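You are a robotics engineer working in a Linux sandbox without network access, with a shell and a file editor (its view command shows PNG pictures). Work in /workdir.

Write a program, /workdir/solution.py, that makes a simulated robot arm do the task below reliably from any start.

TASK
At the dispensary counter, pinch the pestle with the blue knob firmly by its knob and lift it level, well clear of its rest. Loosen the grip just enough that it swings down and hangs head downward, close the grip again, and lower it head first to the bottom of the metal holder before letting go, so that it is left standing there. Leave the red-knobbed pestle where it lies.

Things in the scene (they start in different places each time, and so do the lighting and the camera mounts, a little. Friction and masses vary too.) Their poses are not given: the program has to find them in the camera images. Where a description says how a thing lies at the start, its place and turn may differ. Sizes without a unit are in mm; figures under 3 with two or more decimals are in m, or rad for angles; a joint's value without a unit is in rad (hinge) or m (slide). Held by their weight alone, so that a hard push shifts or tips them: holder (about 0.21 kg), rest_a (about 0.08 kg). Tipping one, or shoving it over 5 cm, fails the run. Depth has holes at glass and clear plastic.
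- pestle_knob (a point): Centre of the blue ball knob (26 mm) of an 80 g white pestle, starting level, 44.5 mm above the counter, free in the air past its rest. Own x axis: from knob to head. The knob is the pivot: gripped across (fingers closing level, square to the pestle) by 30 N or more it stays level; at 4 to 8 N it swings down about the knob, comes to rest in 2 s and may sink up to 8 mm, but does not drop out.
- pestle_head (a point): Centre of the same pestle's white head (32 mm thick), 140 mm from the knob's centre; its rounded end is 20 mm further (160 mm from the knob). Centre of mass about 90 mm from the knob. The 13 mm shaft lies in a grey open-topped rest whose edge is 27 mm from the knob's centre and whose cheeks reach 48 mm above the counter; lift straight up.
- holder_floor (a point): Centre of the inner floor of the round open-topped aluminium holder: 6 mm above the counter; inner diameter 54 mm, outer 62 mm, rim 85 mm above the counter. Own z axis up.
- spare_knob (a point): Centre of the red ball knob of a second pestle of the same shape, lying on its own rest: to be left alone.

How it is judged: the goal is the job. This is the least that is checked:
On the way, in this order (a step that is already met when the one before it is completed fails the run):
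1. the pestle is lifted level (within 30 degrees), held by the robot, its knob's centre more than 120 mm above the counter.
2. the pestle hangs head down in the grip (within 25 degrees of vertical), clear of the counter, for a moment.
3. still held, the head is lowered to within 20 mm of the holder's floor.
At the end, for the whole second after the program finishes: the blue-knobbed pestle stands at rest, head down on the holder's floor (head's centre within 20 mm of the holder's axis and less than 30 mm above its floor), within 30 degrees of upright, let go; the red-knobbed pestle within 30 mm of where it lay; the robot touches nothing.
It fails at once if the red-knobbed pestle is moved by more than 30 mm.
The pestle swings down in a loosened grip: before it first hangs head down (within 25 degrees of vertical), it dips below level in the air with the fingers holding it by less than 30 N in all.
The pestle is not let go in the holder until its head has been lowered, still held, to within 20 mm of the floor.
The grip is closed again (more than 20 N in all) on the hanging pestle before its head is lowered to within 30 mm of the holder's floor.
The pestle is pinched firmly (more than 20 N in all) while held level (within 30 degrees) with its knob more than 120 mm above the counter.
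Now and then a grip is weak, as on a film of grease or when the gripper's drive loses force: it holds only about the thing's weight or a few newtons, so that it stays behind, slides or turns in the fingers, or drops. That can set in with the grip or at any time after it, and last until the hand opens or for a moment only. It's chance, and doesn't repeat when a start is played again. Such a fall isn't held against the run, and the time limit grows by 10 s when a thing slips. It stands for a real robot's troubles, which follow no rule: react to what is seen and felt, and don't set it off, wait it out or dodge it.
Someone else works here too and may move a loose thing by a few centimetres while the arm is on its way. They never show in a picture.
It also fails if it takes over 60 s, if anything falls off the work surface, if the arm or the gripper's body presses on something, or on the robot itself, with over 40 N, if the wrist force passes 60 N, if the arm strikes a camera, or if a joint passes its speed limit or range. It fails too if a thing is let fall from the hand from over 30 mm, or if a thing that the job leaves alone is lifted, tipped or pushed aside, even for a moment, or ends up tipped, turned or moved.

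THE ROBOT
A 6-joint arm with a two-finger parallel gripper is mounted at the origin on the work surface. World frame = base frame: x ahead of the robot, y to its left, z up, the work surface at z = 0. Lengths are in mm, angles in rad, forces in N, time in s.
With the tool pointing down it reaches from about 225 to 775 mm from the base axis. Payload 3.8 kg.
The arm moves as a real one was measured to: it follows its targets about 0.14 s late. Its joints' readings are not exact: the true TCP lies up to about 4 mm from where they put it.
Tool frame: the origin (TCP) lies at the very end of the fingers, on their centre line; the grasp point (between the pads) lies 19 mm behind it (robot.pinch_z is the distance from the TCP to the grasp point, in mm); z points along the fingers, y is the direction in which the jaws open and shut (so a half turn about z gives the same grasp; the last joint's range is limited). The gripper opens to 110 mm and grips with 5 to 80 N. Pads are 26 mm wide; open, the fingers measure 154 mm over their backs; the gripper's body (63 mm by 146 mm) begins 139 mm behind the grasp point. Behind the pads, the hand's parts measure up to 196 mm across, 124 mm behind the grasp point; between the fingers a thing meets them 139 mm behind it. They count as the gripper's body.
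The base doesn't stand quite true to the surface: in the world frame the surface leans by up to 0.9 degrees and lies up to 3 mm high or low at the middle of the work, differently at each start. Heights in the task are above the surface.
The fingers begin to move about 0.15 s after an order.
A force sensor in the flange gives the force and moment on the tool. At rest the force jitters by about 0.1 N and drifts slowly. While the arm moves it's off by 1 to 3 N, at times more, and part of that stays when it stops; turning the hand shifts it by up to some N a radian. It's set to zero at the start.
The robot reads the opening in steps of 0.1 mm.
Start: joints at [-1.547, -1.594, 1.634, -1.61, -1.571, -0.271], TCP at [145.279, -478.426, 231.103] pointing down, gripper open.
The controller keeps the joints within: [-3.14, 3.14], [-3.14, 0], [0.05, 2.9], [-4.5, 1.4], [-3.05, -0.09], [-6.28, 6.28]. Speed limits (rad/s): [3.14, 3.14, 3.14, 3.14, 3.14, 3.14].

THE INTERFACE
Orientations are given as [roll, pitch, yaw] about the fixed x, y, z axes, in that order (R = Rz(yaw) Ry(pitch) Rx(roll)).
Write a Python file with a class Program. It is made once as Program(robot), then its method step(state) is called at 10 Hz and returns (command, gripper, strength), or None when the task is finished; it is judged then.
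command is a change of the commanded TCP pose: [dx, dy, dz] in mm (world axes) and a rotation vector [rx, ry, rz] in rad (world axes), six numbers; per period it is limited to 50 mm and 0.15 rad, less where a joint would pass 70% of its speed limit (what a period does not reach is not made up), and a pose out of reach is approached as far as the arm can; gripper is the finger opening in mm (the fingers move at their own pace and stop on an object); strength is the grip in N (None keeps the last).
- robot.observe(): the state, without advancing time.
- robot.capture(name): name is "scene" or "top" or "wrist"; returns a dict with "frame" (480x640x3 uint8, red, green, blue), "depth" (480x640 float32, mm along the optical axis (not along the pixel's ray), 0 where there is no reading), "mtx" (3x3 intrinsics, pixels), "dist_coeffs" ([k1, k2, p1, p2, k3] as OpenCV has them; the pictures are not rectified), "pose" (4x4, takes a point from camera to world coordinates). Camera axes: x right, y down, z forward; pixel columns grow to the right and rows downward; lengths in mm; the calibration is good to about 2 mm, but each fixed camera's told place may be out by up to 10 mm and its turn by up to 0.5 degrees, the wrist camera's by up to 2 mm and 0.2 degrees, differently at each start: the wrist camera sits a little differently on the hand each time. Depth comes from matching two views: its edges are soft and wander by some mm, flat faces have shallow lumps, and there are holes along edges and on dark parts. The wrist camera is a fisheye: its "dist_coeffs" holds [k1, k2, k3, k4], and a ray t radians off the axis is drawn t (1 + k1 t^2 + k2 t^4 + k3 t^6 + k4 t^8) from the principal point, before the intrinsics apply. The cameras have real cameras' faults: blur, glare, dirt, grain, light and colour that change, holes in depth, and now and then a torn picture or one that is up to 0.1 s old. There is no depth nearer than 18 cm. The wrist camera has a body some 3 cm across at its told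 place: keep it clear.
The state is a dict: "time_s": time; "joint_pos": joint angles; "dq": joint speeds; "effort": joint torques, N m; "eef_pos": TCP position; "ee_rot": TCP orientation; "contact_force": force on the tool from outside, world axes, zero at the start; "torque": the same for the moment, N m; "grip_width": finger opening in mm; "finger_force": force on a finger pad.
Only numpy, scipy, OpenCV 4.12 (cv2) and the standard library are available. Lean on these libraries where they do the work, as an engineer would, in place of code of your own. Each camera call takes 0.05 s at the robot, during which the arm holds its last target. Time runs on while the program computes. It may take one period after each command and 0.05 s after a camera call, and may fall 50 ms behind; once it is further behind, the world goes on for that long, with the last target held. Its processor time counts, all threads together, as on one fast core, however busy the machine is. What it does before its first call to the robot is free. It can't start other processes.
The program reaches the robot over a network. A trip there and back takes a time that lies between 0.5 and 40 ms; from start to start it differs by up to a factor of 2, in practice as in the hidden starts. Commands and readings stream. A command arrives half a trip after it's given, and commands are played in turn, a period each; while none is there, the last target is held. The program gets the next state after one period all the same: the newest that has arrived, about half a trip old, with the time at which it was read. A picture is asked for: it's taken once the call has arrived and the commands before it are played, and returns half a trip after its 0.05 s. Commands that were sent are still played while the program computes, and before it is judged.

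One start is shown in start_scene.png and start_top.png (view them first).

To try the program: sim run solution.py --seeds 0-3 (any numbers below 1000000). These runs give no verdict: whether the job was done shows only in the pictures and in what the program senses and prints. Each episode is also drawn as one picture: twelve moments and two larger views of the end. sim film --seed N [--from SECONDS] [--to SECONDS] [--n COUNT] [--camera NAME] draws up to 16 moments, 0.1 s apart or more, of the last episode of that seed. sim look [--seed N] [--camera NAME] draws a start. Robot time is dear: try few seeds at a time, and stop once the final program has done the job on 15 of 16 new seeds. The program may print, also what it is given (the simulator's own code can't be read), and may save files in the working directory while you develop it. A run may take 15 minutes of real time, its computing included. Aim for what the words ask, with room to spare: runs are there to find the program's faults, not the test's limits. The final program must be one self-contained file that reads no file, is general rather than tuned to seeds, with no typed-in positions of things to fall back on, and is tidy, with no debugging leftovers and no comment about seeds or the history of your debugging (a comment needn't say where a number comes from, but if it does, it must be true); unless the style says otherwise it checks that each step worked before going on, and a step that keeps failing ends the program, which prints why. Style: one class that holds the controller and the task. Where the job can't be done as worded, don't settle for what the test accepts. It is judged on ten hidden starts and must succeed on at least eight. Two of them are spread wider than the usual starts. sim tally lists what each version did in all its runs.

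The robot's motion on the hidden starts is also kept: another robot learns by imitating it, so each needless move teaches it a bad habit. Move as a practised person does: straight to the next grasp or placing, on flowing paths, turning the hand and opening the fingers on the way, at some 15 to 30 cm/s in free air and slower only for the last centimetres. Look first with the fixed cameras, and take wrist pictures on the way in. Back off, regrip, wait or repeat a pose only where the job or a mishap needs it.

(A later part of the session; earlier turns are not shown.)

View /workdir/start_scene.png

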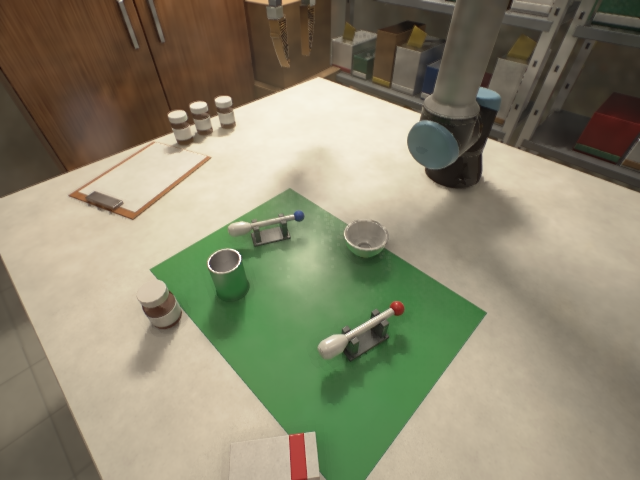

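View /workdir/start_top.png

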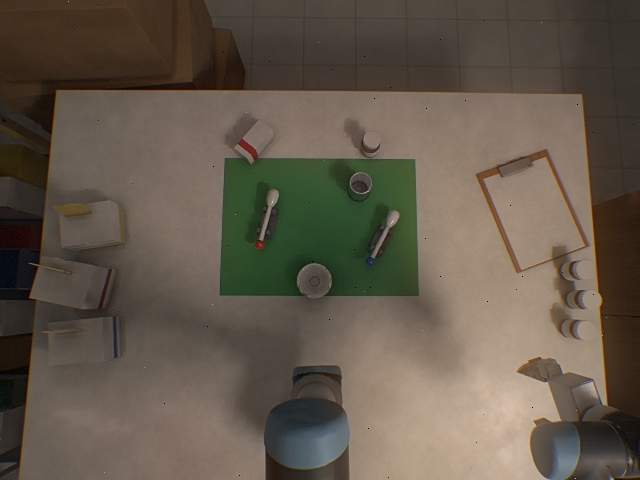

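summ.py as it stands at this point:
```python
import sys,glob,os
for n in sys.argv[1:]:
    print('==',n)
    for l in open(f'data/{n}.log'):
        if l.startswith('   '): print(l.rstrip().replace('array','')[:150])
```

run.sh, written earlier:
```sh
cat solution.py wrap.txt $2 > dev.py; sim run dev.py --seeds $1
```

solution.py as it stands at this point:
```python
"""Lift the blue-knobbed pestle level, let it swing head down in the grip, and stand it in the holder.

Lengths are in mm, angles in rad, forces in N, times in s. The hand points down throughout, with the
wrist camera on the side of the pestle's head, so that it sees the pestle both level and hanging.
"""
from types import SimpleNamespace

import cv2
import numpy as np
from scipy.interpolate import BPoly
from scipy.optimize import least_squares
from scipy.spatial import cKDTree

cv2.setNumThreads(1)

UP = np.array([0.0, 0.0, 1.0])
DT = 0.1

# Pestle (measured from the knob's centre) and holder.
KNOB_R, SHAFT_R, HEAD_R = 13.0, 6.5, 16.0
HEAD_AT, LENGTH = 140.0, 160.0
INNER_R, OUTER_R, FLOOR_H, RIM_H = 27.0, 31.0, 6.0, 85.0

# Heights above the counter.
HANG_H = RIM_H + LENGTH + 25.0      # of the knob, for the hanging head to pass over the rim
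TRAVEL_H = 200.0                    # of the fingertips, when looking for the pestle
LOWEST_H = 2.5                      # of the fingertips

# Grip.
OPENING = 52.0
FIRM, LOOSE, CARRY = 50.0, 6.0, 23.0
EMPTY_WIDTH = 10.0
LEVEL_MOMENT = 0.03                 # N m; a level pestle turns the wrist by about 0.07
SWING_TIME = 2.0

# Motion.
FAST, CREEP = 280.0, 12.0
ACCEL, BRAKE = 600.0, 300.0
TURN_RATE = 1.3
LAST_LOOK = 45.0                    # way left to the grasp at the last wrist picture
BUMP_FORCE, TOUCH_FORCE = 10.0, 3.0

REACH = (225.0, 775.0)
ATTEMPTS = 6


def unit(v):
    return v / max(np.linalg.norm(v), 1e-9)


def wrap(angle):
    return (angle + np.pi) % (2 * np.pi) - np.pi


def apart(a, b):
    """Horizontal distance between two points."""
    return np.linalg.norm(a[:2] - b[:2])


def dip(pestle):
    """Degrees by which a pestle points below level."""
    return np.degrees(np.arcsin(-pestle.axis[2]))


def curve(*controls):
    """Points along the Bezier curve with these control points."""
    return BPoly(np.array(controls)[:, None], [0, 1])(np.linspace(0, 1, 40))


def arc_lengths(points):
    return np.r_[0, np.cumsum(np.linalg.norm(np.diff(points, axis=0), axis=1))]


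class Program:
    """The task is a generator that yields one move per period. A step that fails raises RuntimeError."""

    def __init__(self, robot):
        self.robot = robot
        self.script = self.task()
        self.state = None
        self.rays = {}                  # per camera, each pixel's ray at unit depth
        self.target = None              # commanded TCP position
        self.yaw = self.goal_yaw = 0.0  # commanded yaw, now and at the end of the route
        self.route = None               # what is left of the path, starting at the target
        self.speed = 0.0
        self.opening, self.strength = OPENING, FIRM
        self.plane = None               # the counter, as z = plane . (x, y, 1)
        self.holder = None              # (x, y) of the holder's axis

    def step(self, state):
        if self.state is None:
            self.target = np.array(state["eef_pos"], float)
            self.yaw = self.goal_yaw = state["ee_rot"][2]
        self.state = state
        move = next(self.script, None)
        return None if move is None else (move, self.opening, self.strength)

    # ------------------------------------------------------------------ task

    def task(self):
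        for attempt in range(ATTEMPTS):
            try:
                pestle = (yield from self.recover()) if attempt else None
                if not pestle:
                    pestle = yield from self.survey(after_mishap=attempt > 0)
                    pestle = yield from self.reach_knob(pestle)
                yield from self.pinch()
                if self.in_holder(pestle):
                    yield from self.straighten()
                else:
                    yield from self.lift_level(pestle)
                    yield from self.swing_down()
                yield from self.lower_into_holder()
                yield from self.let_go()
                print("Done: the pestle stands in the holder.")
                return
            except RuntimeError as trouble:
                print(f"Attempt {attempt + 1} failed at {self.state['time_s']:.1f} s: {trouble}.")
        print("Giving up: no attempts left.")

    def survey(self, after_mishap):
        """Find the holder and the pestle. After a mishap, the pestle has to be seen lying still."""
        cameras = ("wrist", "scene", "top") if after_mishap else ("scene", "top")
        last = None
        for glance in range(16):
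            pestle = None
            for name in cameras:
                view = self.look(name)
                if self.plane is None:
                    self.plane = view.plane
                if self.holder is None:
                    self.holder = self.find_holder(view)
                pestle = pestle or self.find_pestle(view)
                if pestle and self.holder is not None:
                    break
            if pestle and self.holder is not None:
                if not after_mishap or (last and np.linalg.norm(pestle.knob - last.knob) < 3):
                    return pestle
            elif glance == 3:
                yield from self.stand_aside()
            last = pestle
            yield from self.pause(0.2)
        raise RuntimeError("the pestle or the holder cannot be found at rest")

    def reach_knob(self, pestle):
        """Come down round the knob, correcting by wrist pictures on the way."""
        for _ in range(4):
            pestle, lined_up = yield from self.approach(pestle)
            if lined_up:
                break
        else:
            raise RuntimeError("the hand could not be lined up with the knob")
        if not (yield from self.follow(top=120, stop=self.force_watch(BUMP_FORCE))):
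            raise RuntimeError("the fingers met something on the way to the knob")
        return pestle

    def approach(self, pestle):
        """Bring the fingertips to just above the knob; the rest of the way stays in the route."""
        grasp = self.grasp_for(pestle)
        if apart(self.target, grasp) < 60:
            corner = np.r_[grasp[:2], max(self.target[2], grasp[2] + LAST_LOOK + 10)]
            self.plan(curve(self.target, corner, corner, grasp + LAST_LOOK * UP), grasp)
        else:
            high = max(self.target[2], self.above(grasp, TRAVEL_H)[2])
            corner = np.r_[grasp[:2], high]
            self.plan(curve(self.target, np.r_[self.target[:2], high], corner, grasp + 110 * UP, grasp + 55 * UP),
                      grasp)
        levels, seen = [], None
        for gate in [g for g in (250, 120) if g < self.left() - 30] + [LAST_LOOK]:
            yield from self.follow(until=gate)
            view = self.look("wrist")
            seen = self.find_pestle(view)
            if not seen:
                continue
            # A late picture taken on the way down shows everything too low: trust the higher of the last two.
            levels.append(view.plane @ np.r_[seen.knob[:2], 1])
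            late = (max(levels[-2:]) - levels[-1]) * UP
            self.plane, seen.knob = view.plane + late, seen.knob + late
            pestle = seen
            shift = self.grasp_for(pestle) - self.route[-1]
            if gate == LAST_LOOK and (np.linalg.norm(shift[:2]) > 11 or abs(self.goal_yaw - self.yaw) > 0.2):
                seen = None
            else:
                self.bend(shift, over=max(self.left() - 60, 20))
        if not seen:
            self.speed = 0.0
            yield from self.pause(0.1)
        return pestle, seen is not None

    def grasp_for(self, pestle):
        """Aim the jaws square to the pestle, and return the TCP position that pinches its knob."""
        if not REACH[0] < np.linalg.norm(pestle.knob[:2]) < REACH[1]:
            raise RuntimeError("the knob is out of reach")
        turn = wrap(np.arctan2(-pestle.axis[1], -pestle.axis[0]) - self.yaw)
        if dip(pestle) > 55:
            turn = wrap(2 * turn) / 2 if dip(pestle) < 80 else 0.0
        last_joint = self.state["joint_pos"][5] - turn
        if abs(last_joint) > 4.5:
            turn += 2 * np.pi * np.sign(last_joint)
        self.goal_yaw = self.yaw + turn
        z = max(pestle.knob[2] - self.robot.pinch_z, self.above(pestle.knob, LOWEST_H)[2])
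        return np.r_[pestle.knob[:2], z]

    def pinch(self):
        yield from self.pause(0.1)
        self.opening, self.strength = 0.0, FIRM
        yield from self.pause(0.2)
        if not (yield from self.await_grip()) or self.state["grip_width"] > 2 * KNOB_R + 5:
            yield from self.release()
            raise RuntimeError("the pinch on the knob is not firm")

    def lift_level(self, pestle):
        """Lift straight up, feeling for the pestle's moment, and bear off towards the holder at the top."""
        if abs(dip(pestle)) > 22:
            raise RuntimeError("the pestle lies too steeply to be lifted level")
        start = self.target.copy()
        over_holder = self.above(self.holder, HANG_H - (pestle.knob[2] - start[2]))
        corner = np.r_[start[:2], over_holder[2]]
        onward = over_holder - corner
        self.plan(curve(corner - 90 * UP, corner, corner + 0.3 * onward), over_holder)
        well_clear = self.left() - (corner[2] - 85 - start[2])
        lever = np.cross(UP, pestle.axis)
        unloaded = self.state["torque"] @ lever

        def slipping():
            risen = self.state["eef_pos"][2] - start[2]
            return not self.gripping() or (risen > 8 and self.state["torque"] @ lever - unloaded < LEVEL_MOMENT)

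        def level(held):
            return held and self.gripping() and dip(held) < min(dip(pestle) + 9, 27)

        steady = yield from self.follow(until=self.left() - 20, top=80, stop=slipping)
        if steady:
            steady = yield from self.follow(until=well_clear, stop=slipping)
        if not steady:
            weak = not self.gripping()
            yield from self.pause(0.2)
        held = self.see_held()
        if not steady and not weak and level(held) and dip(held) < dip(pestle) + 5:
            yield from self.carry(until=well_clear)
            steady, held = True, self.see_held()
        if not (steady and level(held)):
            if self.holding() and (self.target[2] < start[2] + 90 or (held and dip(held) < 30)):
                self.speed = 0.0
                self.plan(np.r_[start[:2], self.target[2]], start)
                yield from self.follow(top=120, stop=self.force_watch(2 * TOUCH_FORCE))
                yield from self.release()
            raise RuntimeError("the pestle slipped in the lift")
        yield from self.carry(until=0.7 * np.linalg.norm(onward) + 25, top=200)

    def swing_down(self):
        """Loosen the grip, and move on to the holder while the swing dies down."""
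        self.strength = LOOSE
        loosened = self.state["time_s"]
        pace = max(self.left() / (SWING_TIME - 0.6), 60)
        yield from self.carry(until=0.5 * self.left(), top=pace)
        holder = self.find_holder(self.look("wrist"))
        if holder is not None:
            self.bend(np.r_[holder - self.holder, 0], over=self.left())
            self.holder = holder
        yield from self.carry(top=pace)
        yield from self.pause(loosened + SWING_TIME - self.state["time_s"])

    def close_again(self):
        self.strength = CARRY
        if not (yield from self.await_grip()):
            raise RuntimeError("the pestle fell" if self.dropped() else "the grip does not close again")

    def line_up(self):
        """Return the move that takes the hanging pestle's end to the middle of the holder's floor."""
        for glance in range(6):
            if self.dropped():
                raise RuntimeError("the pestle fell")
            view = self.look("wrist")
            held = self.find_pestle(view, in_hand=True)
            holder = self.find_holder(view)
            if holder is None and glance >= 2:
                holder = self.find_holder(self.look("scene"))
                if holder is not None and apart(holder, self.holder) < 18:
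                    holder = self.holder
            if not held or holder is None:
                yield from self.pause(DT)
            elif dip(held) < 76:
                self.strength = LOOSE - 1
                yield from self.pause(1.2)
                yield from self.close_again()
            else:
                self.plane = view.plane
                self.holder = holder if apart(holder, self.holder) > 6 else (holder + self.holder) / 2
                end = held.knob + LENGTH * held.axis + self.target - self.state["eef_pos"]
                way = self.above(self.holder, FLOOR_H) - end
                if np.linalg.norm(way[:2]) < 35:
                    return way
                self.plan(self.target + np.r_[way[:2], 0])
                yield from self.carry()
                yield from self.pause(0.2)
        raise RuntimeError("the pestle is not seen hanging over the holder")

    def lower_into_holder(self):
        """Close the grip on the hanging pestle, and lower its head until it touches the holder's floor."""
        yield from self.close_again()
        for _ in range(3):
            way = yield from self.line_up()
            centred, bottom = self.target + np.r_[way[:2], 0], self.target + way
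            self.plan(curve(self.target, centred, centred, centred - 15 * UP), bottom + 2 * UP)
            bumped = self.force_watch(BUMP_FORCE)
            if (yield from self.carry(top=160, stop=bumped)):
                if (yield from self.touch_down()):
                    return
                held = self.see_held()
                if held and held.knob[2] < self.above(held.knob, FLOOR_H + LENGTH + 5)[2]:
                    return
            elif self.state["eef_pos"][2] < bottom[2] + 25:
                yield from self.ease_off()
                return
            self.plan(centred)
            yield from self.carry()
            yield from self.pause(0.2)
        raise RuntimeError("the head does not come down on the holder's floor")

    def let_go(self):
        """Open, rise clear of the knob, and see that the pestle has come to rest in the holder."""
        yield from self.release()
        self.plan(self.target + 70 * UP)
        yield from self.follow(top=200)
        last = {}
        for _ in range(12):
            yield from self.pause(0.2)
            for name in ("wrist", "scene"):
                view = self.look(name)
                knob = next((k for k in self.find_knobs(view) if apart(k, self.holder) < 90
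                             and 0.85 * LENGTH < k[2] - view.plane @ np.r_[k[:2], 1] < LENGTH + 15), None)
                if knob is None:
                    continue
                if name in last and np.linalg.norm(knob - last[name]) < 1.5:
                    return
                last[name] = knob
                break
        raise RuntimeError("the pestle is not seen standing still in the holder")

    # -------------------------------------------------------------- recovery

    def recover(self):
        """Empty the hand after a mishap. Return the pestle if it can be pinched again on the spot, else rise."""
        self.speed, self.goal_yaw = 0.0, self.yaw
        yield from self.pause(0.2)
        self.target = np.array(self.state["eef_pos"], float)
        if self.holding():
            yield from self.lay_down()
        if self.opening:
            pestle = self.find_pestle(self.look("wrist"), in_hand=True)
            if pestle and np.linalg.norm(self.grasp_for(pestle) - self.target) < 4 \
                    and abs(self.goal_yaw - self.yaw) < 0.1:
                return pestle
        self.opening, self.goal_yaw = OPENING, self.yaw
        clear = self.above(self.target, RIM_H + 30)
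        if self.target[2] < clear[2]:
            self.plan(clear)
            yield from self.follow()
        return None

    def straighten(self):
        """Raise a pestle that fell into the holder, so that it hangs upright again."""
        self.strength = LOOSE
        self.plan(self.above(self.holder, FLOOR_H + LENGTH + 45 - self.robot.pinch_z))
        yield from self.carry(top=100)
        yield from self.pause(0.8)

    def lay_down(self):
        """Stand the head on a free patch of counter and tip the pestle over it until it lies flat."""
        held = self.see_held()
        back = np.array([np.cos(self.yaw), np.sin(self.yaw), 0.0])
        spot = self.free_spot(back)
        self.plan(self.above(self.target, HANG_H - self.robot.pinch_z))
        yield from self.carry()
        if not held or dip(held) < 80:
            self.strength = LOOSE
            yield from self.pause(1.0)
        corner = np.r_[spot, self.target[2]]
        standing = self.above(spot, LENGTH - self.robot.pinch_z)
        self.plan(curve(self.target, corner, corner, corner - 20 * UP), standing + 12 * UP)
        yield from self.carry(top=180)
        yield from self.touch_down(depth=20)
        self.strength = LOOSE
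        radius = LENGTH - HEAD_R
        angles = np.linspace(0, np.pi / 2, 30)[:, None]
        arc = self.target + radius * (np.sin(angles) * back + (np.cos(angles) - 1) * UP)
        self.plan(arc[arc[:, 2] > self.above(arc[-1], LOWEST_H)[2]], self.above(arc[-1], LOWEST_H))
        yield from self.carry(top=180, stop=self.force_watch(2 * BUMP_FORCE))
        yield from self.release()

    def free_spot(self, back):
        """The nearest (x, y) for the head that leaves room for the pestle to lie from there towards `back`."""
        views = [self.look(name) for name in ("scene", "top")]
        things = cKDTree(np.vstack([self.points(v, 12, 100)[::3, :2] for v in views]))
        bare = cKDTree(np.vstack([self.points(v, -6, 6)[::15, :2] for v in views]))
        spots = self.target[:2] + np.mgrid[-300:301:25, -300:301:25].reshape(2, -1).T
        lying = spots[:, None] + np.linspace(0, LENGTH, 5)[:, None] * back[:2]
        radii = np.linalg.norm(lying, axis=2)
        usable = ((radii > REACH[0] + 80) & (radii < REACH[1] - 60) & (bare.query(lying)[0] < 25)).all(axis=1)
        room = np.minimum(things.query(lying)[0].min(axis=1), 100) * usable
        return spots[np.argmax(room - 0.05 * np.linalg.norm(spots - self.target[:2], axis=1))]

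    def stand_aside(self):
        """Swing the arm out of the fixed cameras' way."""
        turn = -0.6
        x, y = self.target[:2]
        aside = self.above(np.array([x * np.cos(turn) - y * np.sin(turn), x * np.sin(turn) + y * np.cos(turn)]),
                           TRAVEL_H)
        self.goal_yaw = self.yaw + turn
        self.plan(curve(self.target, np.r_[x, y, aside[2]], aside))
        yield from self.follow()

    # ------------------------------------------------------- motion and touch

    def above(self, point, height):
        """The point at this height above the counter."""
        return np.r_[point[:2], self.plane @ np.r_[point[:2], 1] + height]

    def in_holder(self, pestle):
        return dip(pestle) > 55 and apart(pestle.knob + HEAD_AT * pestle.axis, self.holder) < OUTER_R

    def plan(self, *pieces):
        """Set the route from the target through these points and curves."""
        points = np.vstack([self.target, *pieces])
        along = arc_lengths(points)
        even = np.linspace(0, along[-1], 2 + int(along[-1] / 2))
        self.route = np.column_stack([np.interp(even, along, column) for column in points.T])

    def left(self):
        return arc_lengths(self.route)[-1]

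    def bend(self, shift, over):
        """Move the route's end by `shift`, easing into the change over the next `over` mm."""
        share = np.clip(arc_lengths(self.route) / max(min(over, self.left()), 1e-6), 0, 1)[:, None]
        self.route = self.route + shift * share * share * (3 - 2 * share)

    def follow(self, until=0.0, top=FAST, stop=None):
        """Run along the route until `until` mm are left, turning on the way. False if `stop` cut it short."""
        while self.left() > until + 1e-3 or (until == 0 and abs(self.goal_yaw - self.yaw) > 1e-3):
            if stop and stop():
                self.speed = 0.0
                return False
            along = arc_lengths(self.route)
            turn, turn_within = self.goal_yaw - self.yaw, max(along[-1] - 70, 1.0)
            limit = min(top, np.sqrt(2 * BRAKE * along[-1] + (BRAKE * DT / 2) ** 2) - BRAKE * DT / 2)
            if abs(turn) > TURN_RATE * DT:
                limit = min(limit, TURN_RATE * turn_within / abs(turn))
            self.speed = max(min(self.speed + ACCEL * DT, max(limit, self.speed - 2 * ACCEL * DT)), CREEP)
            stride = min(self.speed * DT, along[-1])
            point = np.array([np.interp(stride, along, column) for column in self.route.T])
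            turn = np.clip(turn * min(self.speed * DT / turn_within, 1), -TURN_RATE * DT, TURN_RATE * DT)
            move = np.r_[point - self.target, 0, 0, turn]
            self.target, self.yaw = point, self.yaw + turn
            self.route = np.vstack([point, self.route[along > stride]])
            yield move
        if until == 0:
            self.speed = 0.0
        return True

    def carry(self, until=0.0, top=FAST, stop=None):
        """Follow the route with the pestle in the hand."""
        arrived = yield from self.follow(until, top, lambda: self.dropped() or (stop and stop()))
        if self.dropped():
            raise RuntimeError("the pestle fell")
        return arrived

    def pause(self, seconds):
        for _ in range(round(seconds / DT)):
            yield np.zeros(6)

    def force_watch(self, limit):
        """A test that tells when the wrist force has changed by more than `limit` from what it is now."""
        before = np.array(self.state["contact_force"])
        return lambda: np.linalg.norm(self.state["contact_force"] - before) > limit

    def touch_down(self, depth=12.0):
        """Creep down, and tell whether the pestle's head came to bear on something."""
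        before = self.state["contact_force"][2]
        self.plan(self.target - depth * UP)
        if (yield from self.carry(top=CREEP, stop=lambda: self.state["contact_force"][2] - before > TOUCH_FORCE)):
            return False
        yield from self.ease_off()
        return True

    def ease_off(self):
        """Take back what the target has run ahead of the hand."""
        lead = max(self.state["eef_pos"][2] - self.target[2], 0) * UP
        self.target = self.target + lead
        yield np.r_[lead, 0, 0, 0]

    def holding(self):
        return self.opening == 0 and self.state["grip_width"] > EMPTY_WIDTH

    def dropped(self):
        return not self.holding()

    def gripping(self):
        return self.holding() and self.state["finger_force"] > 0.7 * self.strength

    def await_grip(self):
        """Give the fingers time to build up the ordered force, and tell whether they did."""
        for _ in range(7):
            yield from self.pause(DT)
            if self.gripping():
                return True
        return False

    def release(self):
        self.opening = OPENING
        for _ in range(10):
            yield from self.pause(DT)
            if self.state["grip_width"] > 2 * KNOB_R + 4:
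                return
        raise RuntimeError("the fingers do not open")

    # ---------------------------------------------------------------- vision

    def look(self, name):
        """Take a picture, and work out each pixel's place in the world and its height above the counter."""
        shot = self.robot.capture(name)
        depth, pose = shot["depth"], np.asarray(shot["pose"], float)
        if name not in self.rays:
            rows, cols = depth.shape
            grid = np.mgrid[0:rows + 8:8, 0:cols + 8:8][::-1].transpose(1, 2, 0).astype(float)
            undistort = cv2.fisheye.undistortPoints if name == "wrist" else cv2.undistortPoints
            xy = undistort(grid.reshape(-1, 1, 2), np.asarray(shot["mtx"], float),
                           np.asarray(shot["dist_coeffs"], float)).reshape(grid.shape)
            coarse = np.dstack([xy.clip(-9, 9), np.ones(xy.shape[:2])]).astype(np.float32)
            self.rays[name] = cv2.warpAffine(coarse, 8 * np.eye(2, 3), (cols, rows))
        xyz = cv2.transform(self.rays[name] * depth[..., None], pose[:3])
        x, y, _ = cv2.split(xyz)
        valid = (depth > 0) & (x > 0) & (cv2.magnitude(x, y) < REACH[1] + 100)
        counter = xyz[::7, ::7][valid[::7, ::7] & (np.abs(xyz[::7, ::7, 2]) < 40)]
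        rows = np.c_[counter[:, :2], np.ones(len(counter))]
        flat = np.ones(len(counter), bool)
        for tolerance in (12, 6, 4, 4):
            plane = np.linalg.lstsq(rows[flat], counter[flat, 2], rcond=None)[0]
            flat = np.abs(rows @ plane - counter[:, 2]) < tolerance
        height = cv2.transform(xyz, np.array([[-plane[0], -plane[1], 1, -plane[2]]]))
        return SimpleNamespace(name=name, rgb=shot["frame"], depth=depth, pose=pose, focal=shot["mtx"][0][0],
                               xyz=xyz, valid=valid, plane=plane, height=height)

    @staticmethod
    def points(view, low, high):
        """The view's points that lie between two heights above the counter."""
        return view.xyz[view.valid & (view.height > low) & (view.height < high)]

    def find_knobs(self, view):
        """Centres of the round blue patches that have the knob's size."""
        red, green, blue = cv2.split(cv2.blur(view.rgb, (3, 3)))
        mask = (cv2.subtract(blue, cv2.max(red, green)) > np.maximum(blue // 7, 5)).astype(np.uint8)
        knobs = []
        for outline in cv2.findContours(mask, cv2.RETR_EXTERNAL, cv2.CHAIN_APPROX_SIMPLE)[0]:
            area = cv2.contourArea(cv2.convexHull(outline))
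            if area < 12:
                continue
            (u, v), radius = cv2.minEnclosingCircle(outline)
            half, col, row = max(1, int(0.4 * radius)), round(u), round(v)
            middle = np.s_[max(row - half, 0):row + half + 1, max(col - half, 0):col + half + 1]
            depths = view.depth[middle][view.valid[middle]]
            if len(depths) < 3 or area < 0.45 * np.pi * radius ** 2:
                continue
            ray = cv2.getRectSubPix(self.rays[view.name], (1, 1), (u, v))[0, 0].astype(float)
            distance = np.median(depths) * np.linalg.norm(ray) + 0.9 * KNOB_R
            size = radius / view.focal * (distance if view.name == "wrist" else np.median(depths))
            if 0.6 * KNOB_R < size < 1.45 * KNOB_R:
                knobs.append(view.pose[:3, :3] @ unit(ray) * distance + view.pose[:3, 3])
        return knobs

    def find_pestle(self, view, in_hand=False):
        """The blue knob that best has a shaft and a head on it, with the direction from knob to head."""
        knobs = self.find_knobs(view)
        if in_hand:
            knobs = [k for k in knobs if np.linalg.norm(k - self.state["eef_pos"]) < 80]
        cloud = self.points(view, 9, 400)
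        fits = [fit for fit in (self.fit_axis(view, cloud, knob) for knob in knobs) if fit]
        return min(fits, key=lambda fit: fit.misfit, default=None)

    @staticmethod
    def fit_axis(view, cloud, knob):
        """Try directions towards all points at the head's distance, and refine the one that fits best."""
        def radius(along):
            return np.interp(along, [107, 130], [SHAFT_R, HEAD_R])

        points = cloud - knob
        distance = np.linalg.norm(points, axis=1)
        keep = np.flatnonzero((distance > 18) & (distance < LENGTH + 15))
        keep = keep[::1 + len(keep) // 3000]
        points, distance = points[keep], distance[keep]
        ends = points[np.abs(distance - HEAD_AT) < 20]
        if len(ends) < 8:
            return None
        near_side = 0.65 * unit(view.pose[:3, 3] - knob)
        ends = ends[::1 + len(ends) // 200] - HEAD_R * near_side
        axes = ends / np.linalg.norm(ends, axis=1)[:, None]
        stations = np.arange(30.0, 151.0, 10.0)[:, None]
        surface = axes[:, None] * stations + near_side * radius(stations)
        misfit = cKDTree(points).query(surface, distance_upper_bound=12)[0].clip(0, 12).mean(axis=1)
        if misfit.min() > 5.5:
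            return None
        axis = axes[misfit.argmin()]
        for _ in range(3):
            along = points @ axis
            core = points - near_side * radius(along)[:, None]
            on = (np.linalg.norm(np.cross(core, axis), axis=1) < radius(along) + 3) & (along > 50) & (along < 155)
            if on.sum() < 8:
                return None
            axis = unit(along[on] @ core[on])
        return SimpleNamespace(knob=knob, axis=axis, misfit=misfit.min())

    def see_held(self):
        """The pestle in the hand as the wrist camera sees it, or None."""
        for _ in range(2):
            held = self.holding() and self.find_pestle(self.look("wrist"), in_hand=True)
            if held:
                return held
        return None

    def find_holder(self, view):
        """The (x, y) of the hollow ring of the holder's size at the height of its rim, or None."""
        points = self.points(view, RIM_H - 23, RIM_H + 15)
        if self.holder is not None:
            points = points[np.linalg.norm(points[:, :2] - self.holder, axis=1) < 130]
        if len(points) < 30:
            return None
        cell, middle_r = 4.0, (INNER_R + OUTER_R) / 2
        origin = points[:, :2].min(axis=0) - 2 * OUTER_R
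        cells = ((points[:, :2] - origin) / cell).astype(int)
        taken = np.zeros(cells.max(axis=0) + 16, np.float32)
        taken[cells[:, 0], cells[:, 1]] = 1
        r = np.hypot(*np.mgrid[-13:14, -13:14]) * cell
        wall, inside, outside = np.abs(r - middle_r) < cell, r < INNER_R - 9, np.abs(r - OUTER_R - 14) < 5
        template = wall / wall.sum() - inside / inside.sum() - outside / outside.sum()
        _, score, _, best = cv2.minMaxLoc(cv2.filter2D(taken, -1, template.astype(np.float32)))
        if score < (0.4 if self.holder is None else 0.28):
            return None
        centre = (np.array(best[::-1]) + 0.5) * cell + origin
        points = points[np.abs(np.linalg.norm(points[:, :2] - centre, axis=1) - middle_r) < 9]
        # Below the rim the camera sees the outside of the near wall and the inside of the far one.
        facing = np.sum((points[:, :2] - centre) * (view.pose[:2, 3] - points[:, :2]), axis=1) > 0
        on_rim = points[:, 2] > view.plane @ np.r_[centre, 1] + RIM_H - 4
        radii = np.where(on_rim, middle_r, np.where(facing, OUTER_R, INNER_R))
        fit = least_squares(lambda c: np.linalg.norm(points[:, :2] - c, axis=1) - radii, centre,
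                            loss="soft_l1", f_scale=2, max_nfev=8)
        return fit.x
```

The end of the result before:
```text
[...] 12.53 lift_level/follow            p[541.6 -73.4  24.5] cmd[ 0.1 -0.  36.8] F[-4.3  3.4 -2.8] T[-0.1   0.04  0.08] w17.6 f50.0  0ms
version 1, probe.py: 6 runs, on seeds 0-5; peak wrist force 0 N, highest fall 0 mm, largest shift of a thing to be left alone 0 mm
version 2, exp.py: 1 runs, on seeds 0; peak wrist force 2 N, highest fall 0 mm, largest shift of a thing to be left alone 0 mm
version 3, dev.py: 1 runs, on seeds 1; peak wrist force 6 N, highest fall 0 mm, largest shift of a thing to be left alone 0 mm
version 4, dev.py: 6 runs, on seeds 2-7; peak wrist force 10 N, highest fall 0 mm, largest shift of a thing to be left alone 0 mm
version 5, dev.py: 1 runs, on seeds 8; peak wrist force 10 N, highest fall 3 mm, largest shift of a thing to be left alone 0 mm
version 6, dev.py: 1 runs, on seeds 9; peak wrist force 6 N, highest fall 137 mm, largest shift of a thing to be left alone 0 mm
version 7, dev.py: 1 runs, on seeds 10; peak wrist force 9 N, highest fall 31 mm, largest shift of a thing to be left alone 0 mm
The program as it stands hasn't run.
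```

```bash
cd /workdir; cat > a2.py <<'E'
import pickle,glob,time
from solution import *
np.set_printoptions(precision=1,suppress=True,linewidth=200)
def radius(along): return np.interp(along,[107,130,150,160],[SHAFT_R,HEAD_R,HEAD_R,6])
def refine(cloud,p):
    rel=cloud-p.knob; al=rel@p.axis
    keep=np.flatnonzero((al>-30)&(al<175)&(np.linalg.norm(np.cross(rel,p.axis),axis=1)<26))
    pts=cloud[keep[::1+len(keep)//500]]
    def gaps(x):
        rel=pts-x[:3]; a=unit(x[3:]-x[:3]); al=rel@a; d2=np.sum(rel*rel,axis=1)
        off=np.sqrt(np.maximum(d2-al*al,0))
        return np.r_[np.minimum(np.sqrt(d2)-KNOB_R,np.hypot(off,al-al.clip(0,160))-radius(al)),np.linalg.norm(x[3:]-x[:3])-HEAD_AT]
    f=least_squares(gaps,np.r_[p.knob,p.knob+HEAD_AT*p.axis],loss='cauchy',f_scale=2,max_nfev=12,xtol=2e-4)
    return f.x[:3],unit(f.x[3:]-f.x[:3]),f.nfev
for f in sorted(glob.glob('data/r*.pkl')):
    S=pickle.load(open(f,'rb'));P=Program(None);print(f)
    for n,tag,sh,st in S:
        if n!='wrist' or tag not in('pick','reach_knob'): continue
        P.robot=SimpleNamespace(capture=lambda n:sh);P.state=st
        v=P.look(n);p=P.find_pestle(v)
        if not p: print('  none');continue
        c=P.points(v,9,400);t=time.time();k,a,nf=refine(c,p);t=time.time()-t
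        g=v.plane@np.r_[k[:2],1]
        print('  ',p.knob,'%.1f'%np.degrees(np.arctan2(p.axis[1],p.axis[0])),'->',k,'%.1f'%np.degrees(np.arctan2(a[1],a[0])),'h %.1f dip %.1f'%(k[2]-g,-np.degrees(a[2])),nf,int(t*1e3),'ms')
E
python3 a2.py
```

```text
data/r16959183.pkl
   [468.8  58.4  48. ] 21.8 -> [469.5  57.6  46.4] 22.4 h 43.9 dip 0.8 6 21 ms
   [469.5  58.   47.5] 21.8 -> [469.9  57.3  47. ] 22.3 h 44.1 dip 0.8 5 12 ms
   [469.9  56.9  48. ] 22.4 -> [470.3  56.6  47.2] 22.5 h 44.1 dip 0.8 5 10 ms
data/r17046255.pkl
   [411.6 111.5  47.6] -10.9 -> [411.9 111.8  46.8] -10.7 h 44.4 dip 0.4 5 11 ms
   [413.4 112.9  47.7] -10.8 -> [413.7 112.   46.9] -10.5 h 44.2 dip 0.0 5 9 ms
   [413.8 113.   47.8] -10.6 -> [413.9 112.7  46.9] -10.6 h 44.2 dip 0.1 5 10 ms
data/r17046376.pkl
   [497.5 -95.4  44.2] -21.6 -> [ 493.7 -103.9   43.8] -16.9 h 44.6 dip 0.4 8 15 ms
   [501.4 -95.8  42.3] -22.0 -> [ 494.6 -104.5   44.1] -17.1 h 44.3 dip 0.1 10 17 ms
   [ 495.  -104.    44.6] -17.3 -> [ 494.8 -104.1   44.2] -17.3 h 44.2 dip 0.0 5 10 ms
   [ 495.6 -105.    44.8] -17.0 -> [ 494.6 -104.5   44.3] -17.3 h 44.3 dip 0.1 5 7 ms
data/r17046403.pkl
   [514.1 114.4  46.8] 8.0 -> [510.8 105.4  45.9] 12.1 h 44.0 dip -0.8 12 27 ms
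   [513.4 105.9  46.6] 12.3 -> [512.6 105.8  46. ] 12.2 h 44.0 dip -0.8 5 13 ms
   [513.4 105.6  46.5] 12.3 -> [512.6 105.6  46.1] 12.1 h 44.2 dip -0.7 5 11 ms
data/r17046719.pkl
   [ 522.8 -238.4   48.8] -21.1 -> [ 523.  -239.    47.8] -20.5 h 44.2 dip 0.6 5 13 ms
   [ 523.4 -239.5   48.9] -20.5 -> [ 524.  -239.8   48.5] -20.5 h 44.5 dip 0.6 5 8 ms
   [ 524.1 -239.6   49. ] -20.6 -> [ 524.7 -239.9   48.4] -20.6 h 44.3 dip 0.5 5 8 ms
data/r17093947.pkl
   [ 428.2 -134.8   50.5] -5.7 -> [ 428.7 -134.7   49.6] -5.5 h 44.2 dip 0.8 5 13 ms
   [ 428.9 -135.9   51. ] -5.5 -> [ 429.9 -136.1   50.3] -5.3 h 44.4 dip 0.9 5 14 ms
   [ 430.  -136.6   51.6] -5.2 -> [ 430.2 -136.7   50.7] -5.3 h 44.4 dip 0.8 6 13 ms
data/r17097149.pkl
   [390.8 162.4  50.4] -0.4 -> [389.  162.8  50.1] -0.3 h 44.2 dip -0.2 6 13 ms
   [391.5 163.   51.3] -0.2 -> [390.7 163.3  50.5] -0.4 h 44.3 dip -0.2 6 13 ms
   [391.7 163.5  51. ] -0.2 -> [391.3 163.4  50.6] -0.2 h 44.5 dip -0.2 5 11 ms
   [391.8 163.9  51.1] -0.3 -> [391.7 164.   50.5] -0.5 h 44.3 dip -0.3 5 11 ms
data/r17336531.pkl
   [ 476.9 -120.    47.3] 13.7 -> [ 476.7 -121.1   46.3] 14.2 h 43.8 dip 0.6 6 15 ms
   [ 477.4 -121.5   47.9] 14.1 -> [ 477.9 -120.8   47.1] 13.7 h 44.0 dip 0.5 6 10 ms
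   [ 479.8 -120.9   47.4] 14.1 -> [ 478.1 -121.1   47.3] 13.8 h 44.1 dip 0.5 6 10 ms
   [327.3  92.   17.2] 14.9 -> [327.6  92.2  16.5] 14.7 h 12.7 dip -0.7 6 10 ms
data/r17454049.pkl
   [419.9 148.4  47.3] 6.4 -> [420.1 147.9  46.2] 7.0 h 44.1 dip 0.5 6 15 ms
   [421.  148.3  47.4] 7.0 -> [421.2 148.   46.7] 7.3 h 44.2 dip 0.5 5 14 ms
   [421.4 148.3  47.4] 7.1 -> [421.5 148.2  46.9] 7.1 h 44.4 dip 0.6 6 13 ms
  none
   [539.5 -73.8  15.9] 53.7 -> [540.3 -73.1  15. ] 53.8 h 12.4 dip -0.3 5 9 ms
   [540.1 -72.9  15.7] 54.0 -> [539.9 -72.9  15. ] 53.8 h 12.5 dip -0.3 5 11 ms
data/r17549313.pkl
   [ 560.5 -136.7   48.2] 0.3 -> [ 560.1 -137.1   47.1] 0.5 h 43.8 dip 0.7 5 13 ms
   [ 568.1 -129.9   43.7] -3.1 -> [ 560.7 -137.9   47.3] 0.7 h 43.9 dip 0.7 12 22 ms
   [ 561.3 -137.6   47.7] 0.7 -> [ 561.2 -138.    46.9] 0.7 h 43.7 dip 0.6 5 12 ms
   [699.7 -21.7 154.8] 164.4 -> [700.5 -22.6 154.1] 157.6 h 151.6 dip 48.2 9 21 ms
  none
  none
  none
   [701.  -26.2 155. ] 172.2 -> [701.6 -26.5 154.5] 174.6 h 151.5 dip 51.3 7 14 ms
   [704.7 -25.9 154.9] 175.0 -> [705.4 -26.2 154.4] 174.2 h 151.6 dip 51.5 8 15 ms
```

```bash
cd /workdir; python3 - <<'E'
s=open('solution.py').read()
def rep(a,b):
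    global s
    assert s.count(a)==1,a
    s=s.replace(a,b)
rep("""        levels, seen = [], None
        for gate in [g for g in (250, 120) if g < self.left() - 30] + [LAST_LOOK]:
""","""        seen = None
        for gate in (FIRST_LOOK, LAST_LOOK) if self.left() > FIRST_LOOK else (LAST_LOOK,):
""")
rep("""            # A late picture taken on the way down shows everything too low: trust the higher of the last two.
            levels.append(view.plane @ np.r_[seen.knob[:2], 1])
            late = (max(levels[-2:]) - levels[-1]) * UP
            self.plane, seen.knob = view.plane + late, seen.knob + late
            pestle = seen
""","""            pestle, self.plane = seen, view.plane
""")
rep("LAST_LOOK = 45.0                    # way left to the grasp at the last wrist picture","FIRST_LOOK, LAST_LOOK = 170.0, 45.0  # way left to the grasp when the wrist pictures are taken")
rep("if self.in_holder(pestle):","if pestle.in_holder:")
a=s.index("    def in_holder("); b=s.index("    def plan(")
s=s[:a]+'''    def hand_x(self):
        """The level direction square to the jaws, pointing away from the wrist camera."""
        return np.array([np.cos(self.yaw), np.sin(self.yaw), 0.0])

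'''+s[b:]
rep("back = np.array([np.cos(self.yaw), np.sin(self.yaw), 0.0])","back = self.hand_x()")
rep("""        if dip(pestle) > 55:
            turn = wrap(2 * turn) / 2 if dip(pestle) < 80 else 0.0""","""        if pestle.in_holder:
            turn = wrap(2 * turn) / 2""")
# lean
rep("""                yield from self.let_go()
""","""                yield from self.lean_on_rim()
                yield from self.let_go()
""")
rep('''    def let_go(self):''','''    def lean_on_rim(self):
        """Tip the standing pestle almost against the rim, so that it does not topple and skid when let go."""
        back = self.hand_x()
        lean = (self.target[:2] - self.holder) @ back[:2]
        side = 1 if lean > 8 else -1
        radius = LENGTH - HEAD_R
        angles = np.linspace(np.arcsin(np.clip(lean / radius, -1, 1)), side * LEAN, 12)[:, None]
        arc = radius * (np.sin(angles) * back + np.cos(angles) * UP)
        self.strength = LOOSE
        self.plan(self.target + arc - arc[0])
        yield from self.follow(top=120, stop=self.force_watch(1.5 * BUMP_FORCE))

    def let_go(self):''')
rep("SWING_TIME = 2.0\n","SWING_TIME = 2.0\nLEAN = 0.3                          # tilt at which the shaft nearly meets the rim\n")
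# settle
rep("""        yield from self.pause(0.2)
        self.target = np.array(self.state["eef_pos"], float)
""","""        yield from self.settle()
""")
rep("""        clear = self.above(self.target, RIM_H + 30)
""","""        near_holder = self.holder is not None and apart(self.target, self.holder) < 120
        clear = self.above(self.target, TRAVEL_H if near_holder else RIM_H + 30)
""")
rep('''    def force_watch(''','''    def settle(self):
        """Let the arm come to rest, and take the target from where it stands."""
        for _ in range(8):
            if np.abs(self.state["dq"]).max() < 0.01:
                break
            yield from self.pause(DT)
        self.target = np.array(self.state["eef_pos"], float)

    def force_watch(''')
rep("""        self.speed, self.goal_yaw = 0.0, self.yaw
        yield from self.settle()""","""        self.speed, self.goal_yaw = 0.0, self.yaw
        yield from self.pause(DT)
        yield from self.settle()""")
rep("""            if self.dropped():
                raise RuntimeError("the pestle fell")
            view = self.look("wrist")
""","""            yield from self.settle()
            if self.dropped():
                raise RuntimeError("the pestle fell")
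            view = self.look("wrist")
""")
rep("""                end = held.knob + LENGTH * held.axis + self.target - self.state["eef_pos"]
                way = self.above(self.holder, FLOOR_H) - end
""","""                way = self.above(self.holder, FLOOR_H) - (held.knob + LENGTH * held.axis)
""")
rep("""                yield from self.carry()
                yield from self.pause(0.2)
        raise""","""                yield from self.carry()
        raise""")
rep("""            yield from self.carry()
            yield from self.pause(0.2)
        raise""","""            yield from self.carry()
        raise""")
rep("""        \"\"\"Raise a pestle that fell into the holder, so that it hangs upright again.\"\"\"
        self.strength = LOOSE
        self.plan(self.above(self.holder, FLOOR_H + LENGTH + 45 - self.robot.pinch_z))
        yield from self.carry(top=100)
        yield from self.pause(0.8)
""","""        \"\"\"Draw a pestle that fell into the holder out again, so that it hangs upright over it.\"\"\"
        self.strength = LOOSE
        upright = self.above(self.holder, FLOOR_H + LENGTH + 10 - self.robot.pinch_z)
        self.plan(curve(self.target, upright, upright + 30 * UP), self.above(self.holder, HANG_H - self.robot.pinch_z))
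        yield from self.carry(top=150)
        yield from self.pause(0.5)
""")
rep("""            pestle = self.find_pestle(self.look("wrist"), in_hand=True)
            if pestle and""","""            pestle = self.find_pestle(self.look("wrist"))
            if pestle and""")
rep("held = self.find_pestle(view, in_hand=True)","held = self.find_held(view)")
rep("""self.find_pestle(self.look("wrist"), in_hand=True)""","""self.find_held(self.look("wrist"))""")
a=s.index("    def find_pestle("); b=s.index("        points = cloud - knob")
s=s[:a]+'''    def find_pestle(self, view):
        """The blue-knobbed pestle, lying somewhere or standing in the holder: its knob and its axis, or None."""
        cloud, fits = self.points(view, 9, 200), []
        for knob in self.find_knobs(view):
            if self.stands_in_holder(view, knob):
                floor = np.r_[self.holder, view.plane @ np.r_[self.holder, 1]]
                return SimpleNamespace(knob=knob, axis=unit(floor - knob), in_holder=True)
            fit = self.fit_axis(view, cloud, knob)
            if fit and 5 < height_in(view, knob) < LENGTH and height_in(view, knob + HEAD_AT * fit.axis) < RIM_H + 30:
                fits.append(fit)
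        best = min(fits, key=lambda fit: fit.misfit, default=None)
        return self.refine(cloud, best) if best and view.name == "wrist" else best

    def find_held(self, view):
        """The pestle in the hand, or None."""
        for knob in self.find_knobs(view):
            if np.linalg.norm(knob - self.state["eef_pos"]) < 80:
                return self.fit_axis(view, self.points(view, 9, 400), knob)
        return None

    def stands_in_holder(self, view, knob):
        return self.holder is not None and apart(knob, self.holder) < 75 \\
            and 0.85 * LENGTH < height_in(view, knob) < LENGTH + 15

    @staticmethod
    def refine(cloud, pestle):
        """Fit the pestle's shape to the depth points alone, as the colour picture may lag while the arm moves."""
        offsets = cloud - pestle.knob
        along = offsets @ pestle.axis
        near = (along > -30) & (along < LENGTH + 15) & (np.linalg.norm(np.cross(offsets, pestle.axis), axis=1) < 26)
        points = cloud[near][::1 + near.sum() // 500]

        def gaps(knob_and_head):
            knob, head = knob_and_head.reshape(2, 3)
            distance = np.linalg.norm(points - knob, axis=1)
            along = (points - knob) @ unit(head - knob)
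            across = np.sqrt(np.maximum(distance ** 2 - along ** 2, 0))
            from_body = np.hypot(across, along - along.clip(0, LENGTH)) - radius_at(along)
            return np.r_[np.minimum(distance - KNOB_R, from_body), np.linalg.norm(head - knob) - HEAD_AT]

        guess = np.r_[pestle.knob, pestle.knob + HEAD_AT * pestle.axis]
        knob, head = least_squares(gaps, guess, loss="cauchy", f_scale=2, max_nfev=14, xtol=2e-4).x.reshape(2, 3)
        return SimpleNamespace(knob=knob, axis=unit(head - knob), in_holder=False)

    @staticmethod
    def fit_axis(view, cloud, knob):
        """Try directions towards all points at the head's distance, and improve the one that fits best."""
'''+s[b:]
s=s.replace("radius(stations)","radius_at(stations)").replace(" radius(along)"," radius_at(along)")
rep("misfit=misfit.min())","in_holder=False, misfit=misfit.min())")
rep('''def curve(''','''def radius_at(along):
    """The radius of the pestle's shaft and head at these distances from the knob's centre."""
    return np.interp(along, [107, 130, 150, LENGTH], [SHAFT_R, HEAD_R, HEAD_R, SHAFT_R])


def height_in(view, point):
    """A point's height above the counter that a view shows."""
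    return point[2] - view.plane @ np.r_[point[:2], 1]


def curve(''')
rep("""                knob = next((k for k in self.find_knobs(view) if apart(k, self.holder) < 90
                             and 0.85 * LENGTH < k[2] - view.plane @ np.r_[k[:2], 1] < LENGTH + 15), None)
""","""                knob = next((k for k in self.find_knobs(view) if self.stands_in_holder(view, k)), None)
""")
open('solution.py','w').write(s)
s=open('wrap.txt').read()
a=s.index("    def find_pestle");b=s.index("    def find_knobs")
s=s[:a]+'''    def note(s,t,v,p):
        s.log.append('   %s %s %s'%(t,v.name,p and (p.knob,p.axis,'h %.1f dip %.1f'%(height_in(v,p.knob),dip(p)),p.knob-s.state['eef_pos']))); return p
    def find_pestle(s,v): return s.note('PESTLE',v,super().find_pestle(v))
    def find_held(s,v): return s.note('HELD',v,super().find_held(v))
'''+s[b:]
open('wrap.txt','w').write(s)
E
(sh run.sh 11-13; sh run.sh 14 inj_b.txt) | tee out.txt; python3 summ.py $(grep -o 'r[0-9]\{7,8\}' out.txt); grep -h 'lean_on\|touch_d\|release' data/$(grep -o 'r[0-9]\{7,8\}' out.txt|head -1).log | cut -c1-160
```

```text
seed 11: ran (11.75 s)
  peaks (forces smoothed over 0.04 s; joint_speed as a share of its limit): {'wrist_N': 7.77, 'joint_speed': 0.24}
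  printed:
    Done: the pestle stands in the holder.
    r17777276
seed 12: ran (13.09 s)
  peaks (forces smoothed over 0.04 s; joint_speed as a share of its limit): {'wrist_N': 5.74, 'joint_speed': 0.31}
  printed:
    Done: the pestle stands in the holder.
    r17777027
seed 13: ran (13.39 s)
  peaks (forces smoothed over 0.04 s; joint_speed as a share of its limit): {'wrist_N': 11.25, 'joint_speed': 0.37}; upsets: ['holder was moved 32 mm at 7.3 s']
  printed:
    Done: the pestle stands in the holder.
    r17777244
seed 11 drawn, picture: /workdir/pics/film_20_11.png
seed 12 drawn, picture: /workdir/pics/film_20_12.png
seed 13 drawn, picture: /workdir/pics/film_20_13.png
3 run
seed 14: ran (32.62 s)
  peaks (forces smoothed over 0.04 s; joint_speed as a share of its limit): {'wrist_N': 13.12, 'joint_speed': 0.26}
  printed:
    Attempt 1 failed at 8.4 s: the pestle fell.
    Attempt 2 failed at 13.9 s: the pestle is not seen hanging over the holder.
    Done: the pestle stands in the holder.
    r17817754
seed 14 drawn, picture: /workdir/pics/film_21_14.png
1 run
== r17777276
   HOLDER scene [624.81 118.43]
   PESTLE scene (([ 368.41, -220.2 ,   42.11]), ([ 0.7 , -0.71,  0.01]), 'h 44.5 dip -0.6', ([ 223.13,  258.23, -188.99]))
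   PESTLE wrist (([ 366.92, -216.16,   42.64]), ([ 0.7 , -0.72,  0.  ]), 'h 44.4 dip -0.2', ([  47.  ,   61.45, -140.72]))
   PESTLE wrist (([ 368.26, -216.57,   43.19]), ([ 0.69, -0.72,  0.01]), 'h 44.4 dip -0.3', ([  1.87,   1.28, -46.84]))
   HELD wrist (([ 366.58, -218.28,   64.97]), ([ 0.72, -0.7 , -0.03]), 'h 66.0 dip 1.6', ([-1.74, -1.64, 19.67]))
   HELD wrist (([ 366.93, -219.18,  144.94]), ([ 0.72, -0.69, -0.03]), 'h 146.0 dip 1.5', ([-1.7 , -2.19, 21.77]))
   HOLDER wrist [626.9  122.11]
   HELD wrist (([625.1 , 119.64, 265.  ]), ([ 0.07, -0.03, -1.  ]), 'h 266.6 dip 85.9', ([-1.62, -2.3 , 17.87]))
   HOLDER wrist [627.93 122.56]
   KNOB [([-30.76,  28.31, 160.72])]
   KNOB [([-30.88,  27.89, 160.66])]
== r17777027
   HOLDER scene [637.88 -97.1 ]
   PESTLE scene (([393.03, 221.41,  37.06]), ([ 0.96, -0.27,  0.03]), 'h 45.8 dip -1.5', ([ 247.75,  699.84, -194.04]))
   PESTLE wrist (([394.57, 219.3 ,  47.53]), ([ 0.96, -0.28,  0.01]), 'h 44.4 dip -0.6', ([  28.82,   78.14, -111.99]))
   PESTLE wrist (([395.  , 219.88,  47.02]), ([ 0.96, -0.28,  0.01]), 'h 44.3 dip -0.8', ([  0.63,   1.63, -35.72]))
   HELD wrist (([396.02, 218.06, 176.11]), ([ 0.97, -0.25, -0.01]), 'h 173.1 dip 0.7', ([ 0.13, -1.78, 21.66]))
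   HOLDER wrist [641.12 -99.26]
   HELD wrist (([ 640.99, -102.65,  274.91]), ([ 0.01,  0.03, -1.  ]), 'h 267.0 dip 88.1', ([-0.  , -3.51, 15.15]))
   HOLDER wrist [ 639.83 -100.03]
   KNOB [([ 40.19, -13.67, 159.33])]
   KNOB [([ 40.28, -13.7 , 159.66])]
== r17777244
   HOLDER scene [577.01  81.64]
   PESTLE scene (([349.03, 327.24,  46.45]), ([0.99, 0.13, 0.02]), 'h 45.2 dip -1.2', ([ 203.75,  805.66, -184.65]))
   PESTLE wrist (([356.74, 322.17,  51.47]), ([ 0.99,  0.15, -0.01]), 'h 44.4 dip 0.4', ([  28.35,   80.72, -111.73]))
   PESTLE wrist (([356.65, 322.1 ,  51.14]), ([ 0.99,  0.16, -0.01]), 'h 44.4 dip 0.3', ([  0.36,   1.04, -37.02]))
   HELD wrist (([358.8 , 321.76, 180.24]), ([ 0.98,  0.17, -0.03]), 'h 173.2 dip 2.0', ([ 1.27, -0.39, 21.69]))
   HOLDER wrist [585.94  77.7 ]
   HELD wrist (([587.37,  78.49, 274.96]), ([-0.04, -0.  , -1.  ]), 'h 270.6 dip 88.0', ([ 1.55,  0.71, 17.72]))
   HOLDER wrist [567.31  49.69]
   KNOB [([ 41.85,   4.92, 159.12])]
   KNOB [([ 41.84,   5.05, 159.06])]
== r17817754
   HOLDER scene [688.76  -9.22]
   PESTLE scene (([433.93,  87.96,  42.01]), ([0.87, 0.5 , 0.03]), 'h 45.0 dip -1.5', ([ 288.65,  566.39, -189.1 ]))
   PESTLE wrist (([434.25,  80.16,  46.56]), ([0.87, 0.5 , 0.  ]), 'h 44.0 dip -0.1', ([  39.95,   72.15, -122.14]))
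   PESTLE wrist (([435.29,  80.62,  46.54]), ([0.87, 0.5 , 0.  ]), 'h 44.0 dip -0.0', ([  1.47,   1.55, -40.64]))
   HELD wrist (([437.6 ,  79.63, 175.79]), ([ 0.85,  0.52, -0.03]), 'h 173.0 dip 1.8', ([ 1.37, -0.79, 21.84]))
   HOLDER wrist [691.18 -18.13]
   HELD wrist (([693.42, -19.57, 274.31]), ([-0.02,  0.01, -1.  ]), 'h 269.4 dip 88.7', ([ 2.31, -1.48, 17.78]))
   HOLDER wrist [690.74 -19.41]
   PESTLE wrist (([735.4 ,  -2.67, 161.52]), ([-0.27, -0.1 , -0.96]), 'h 156.4 dip 73.2', ([ 43.16,  15.95, -41.27]))
   PESTLE wrist (([735.16,  -2.84, 161.52]), ([-0.27, -0.1 , -0.96]), 'h 156.4 dip 73.3', ([ 43.02,  15.76, -43.25]))
   PESTLE wrist (([735.7 ,  -2.01, 161.18]), ([-0.27, -0.1 , -0.96]), 'h 156.3 dip 73.0', ([  5.6 ,   2.94, -33.45]))
   HELD wrist None
   HOLDER wrist [690.96 -19.58]
   HELD wrist None
   HOLDER wrist [691.14 -19.22]
   HELD wrist None
   HOLDER wrist [690.92 -19.05]
   HELD wrist None
   HOLDER wrist [691.12 -19.03]
   HELD wrist None
   HOLDER wrist [691.06 -19.03]
   HELD wrist None
   HOLDER wrist [690.92 -19.3 ]
   HELD wrist (([692.92, -20.23, 273.5 ]), ([-0.15, -0.04, -0.99]), 'h 268.5 dip 80.9', ([ 1.96, -1.46, 17.92]))
   PESTLE wrist (([399.35, 228.71,  13.51]), ([0.93, 0.37, 0.03]), 'h 12.5 dip -1.6', ([-6.78, -2.01, 10.77]))
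   PESTLE wrist (([399.33, 228.08,  14.06]), ([0.93, 0.36, 0.02]), 'h 12.7 dip -1.4', ([ -7.  ,  -2.68, -96.68]))
   PESTLE wrist (([399.72, 227.73,  14.14]), ([0.93, 0.37, 0.02]), 'h 12.7 dip -1.4', ([  -6.45,   -2.99, -100.91]))
   PESTLE wrist (([399.39, 227.89,  13.79]), ([0.93, 0.36, 0.02]), 'h 12.6 dip -1.4', ([ -0.92,  -0.01, -56.66]))
   HELD wrist (([400.93, 226.07,  35.43]), ([ 0.92,  0.39, -0.  ]), 'h 34.3 dip 0.3', ([ 1.43, -1.84, 10.66]))
   HELD wrist (([401.73, 226.42, 171.05]), ([ 0.92,  0.38, -0.01]), 'h 169.5 dip 0.3', ([ 1.41, -1.49, 13.04]))
   HOLDER wrist [691.25 -17.71]
   HELD wrist (([692.77, -19.87, 275.44]), ([ 0.02,  0.03, -1.  ]), 'h 270.5 dip 87.9', ([ 1.62, -2.21,  9.46]))
   HOLDER wrist [690.24 -19.35]
   KNOB [([ 39.09,  13.45, 159.42])]
   KNOB [([ 39.28,  12.75, 159.27])]
8.02 lower_into_holder/touch_down/carry/follow p[618.6 129.5 153.1] cmd[-0.  -0.2 -6.2] F[ 0.7  0.1 -0.7] T[-0.01 -0.03 -0.01] w22.0 f23.0  0ms
8.12 lower_into_holder/touch_down/carry/follow p[618.7 129.5 149.6] cmd[-0.1 -0.2 -3.9] F[ 1.3 -0.6  0.3] T[-0.01 -0.02 -0.  ] w22.0 f23.0  0ms
8.22 lower_into_holder/touch_down/carry/follow p[618.7 129.5 147.6] cmd[-0.1 -0.2 -3.1] F[ 1.2 -0.4 -0.1] T[-0.02 -0.03  0.  ] w22.0 f23.0  0ms
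8.32 lower_into_holder/touch_down/ease_off p[618.8 129.5 146.4] cmd[-0.2 -0.2  0. ] F[ 1.1 -0.7  5.3] T[-0.05  0.03  0.  ] w22.0 f23.1  0ms
8.42 lean_on_rim/follow           p[619.2 129.5 146.2] cmd[-4.8  4.2 -0.3] F[ 0.7 -0.7  9. ] T[-0.11  0.07 -0.01] w22.0 f23.2  0ms
8.52 lean_on_rim/follow           p[618.7 129.9 146.4] cmd[-11.8  11.7  -2.3] F[ 1.4 -1.3  2.8] T[-0.08 -0.11 -0.01] w23.2 f6.0  0ms
8.62 lean_on_rim/follow           p[615.7 132.8 146.1] cmd[-14.3  14.4  -3.9] F[ 1.7 -1.3  4.2] T[-0.13 -0.16 -0.01] w23.2 f6.0  0ms
8.72 lean_on_rim/follow           p[610.1 138.8 145.2] cmd[-12.2  11.9  -4.3] F[0.8 0.1 5.3] T[ 0.04  0.02 -0.  ] w23.2 f6.0  0ms
8.82 lean_on_rim/follow           p[604.5 144.8 143.7] cmd[-7.7  7.1 -3.3] F[0.7 0.1 5.8] T[ 0.17  0.13 -0.  ] w23.2 f6.0  0ms
8.92 let_go/release/pause         p[600.3 149.  142.2] cmd[-3.5  2.9 -1.8] F[ 1.3 -0.8  1.8] T[ 0.03 -0.03  0.  ] w23.2 f6.0  0ms
9.02 let_go/release/pause         p[598.  151.1 141.1] cmd[-1.2  0.8 -0.7] F[ 1.3 -1.1  0. ] T[-0.06 -0.13  0.01] w23.2 f6.0  0ms
```

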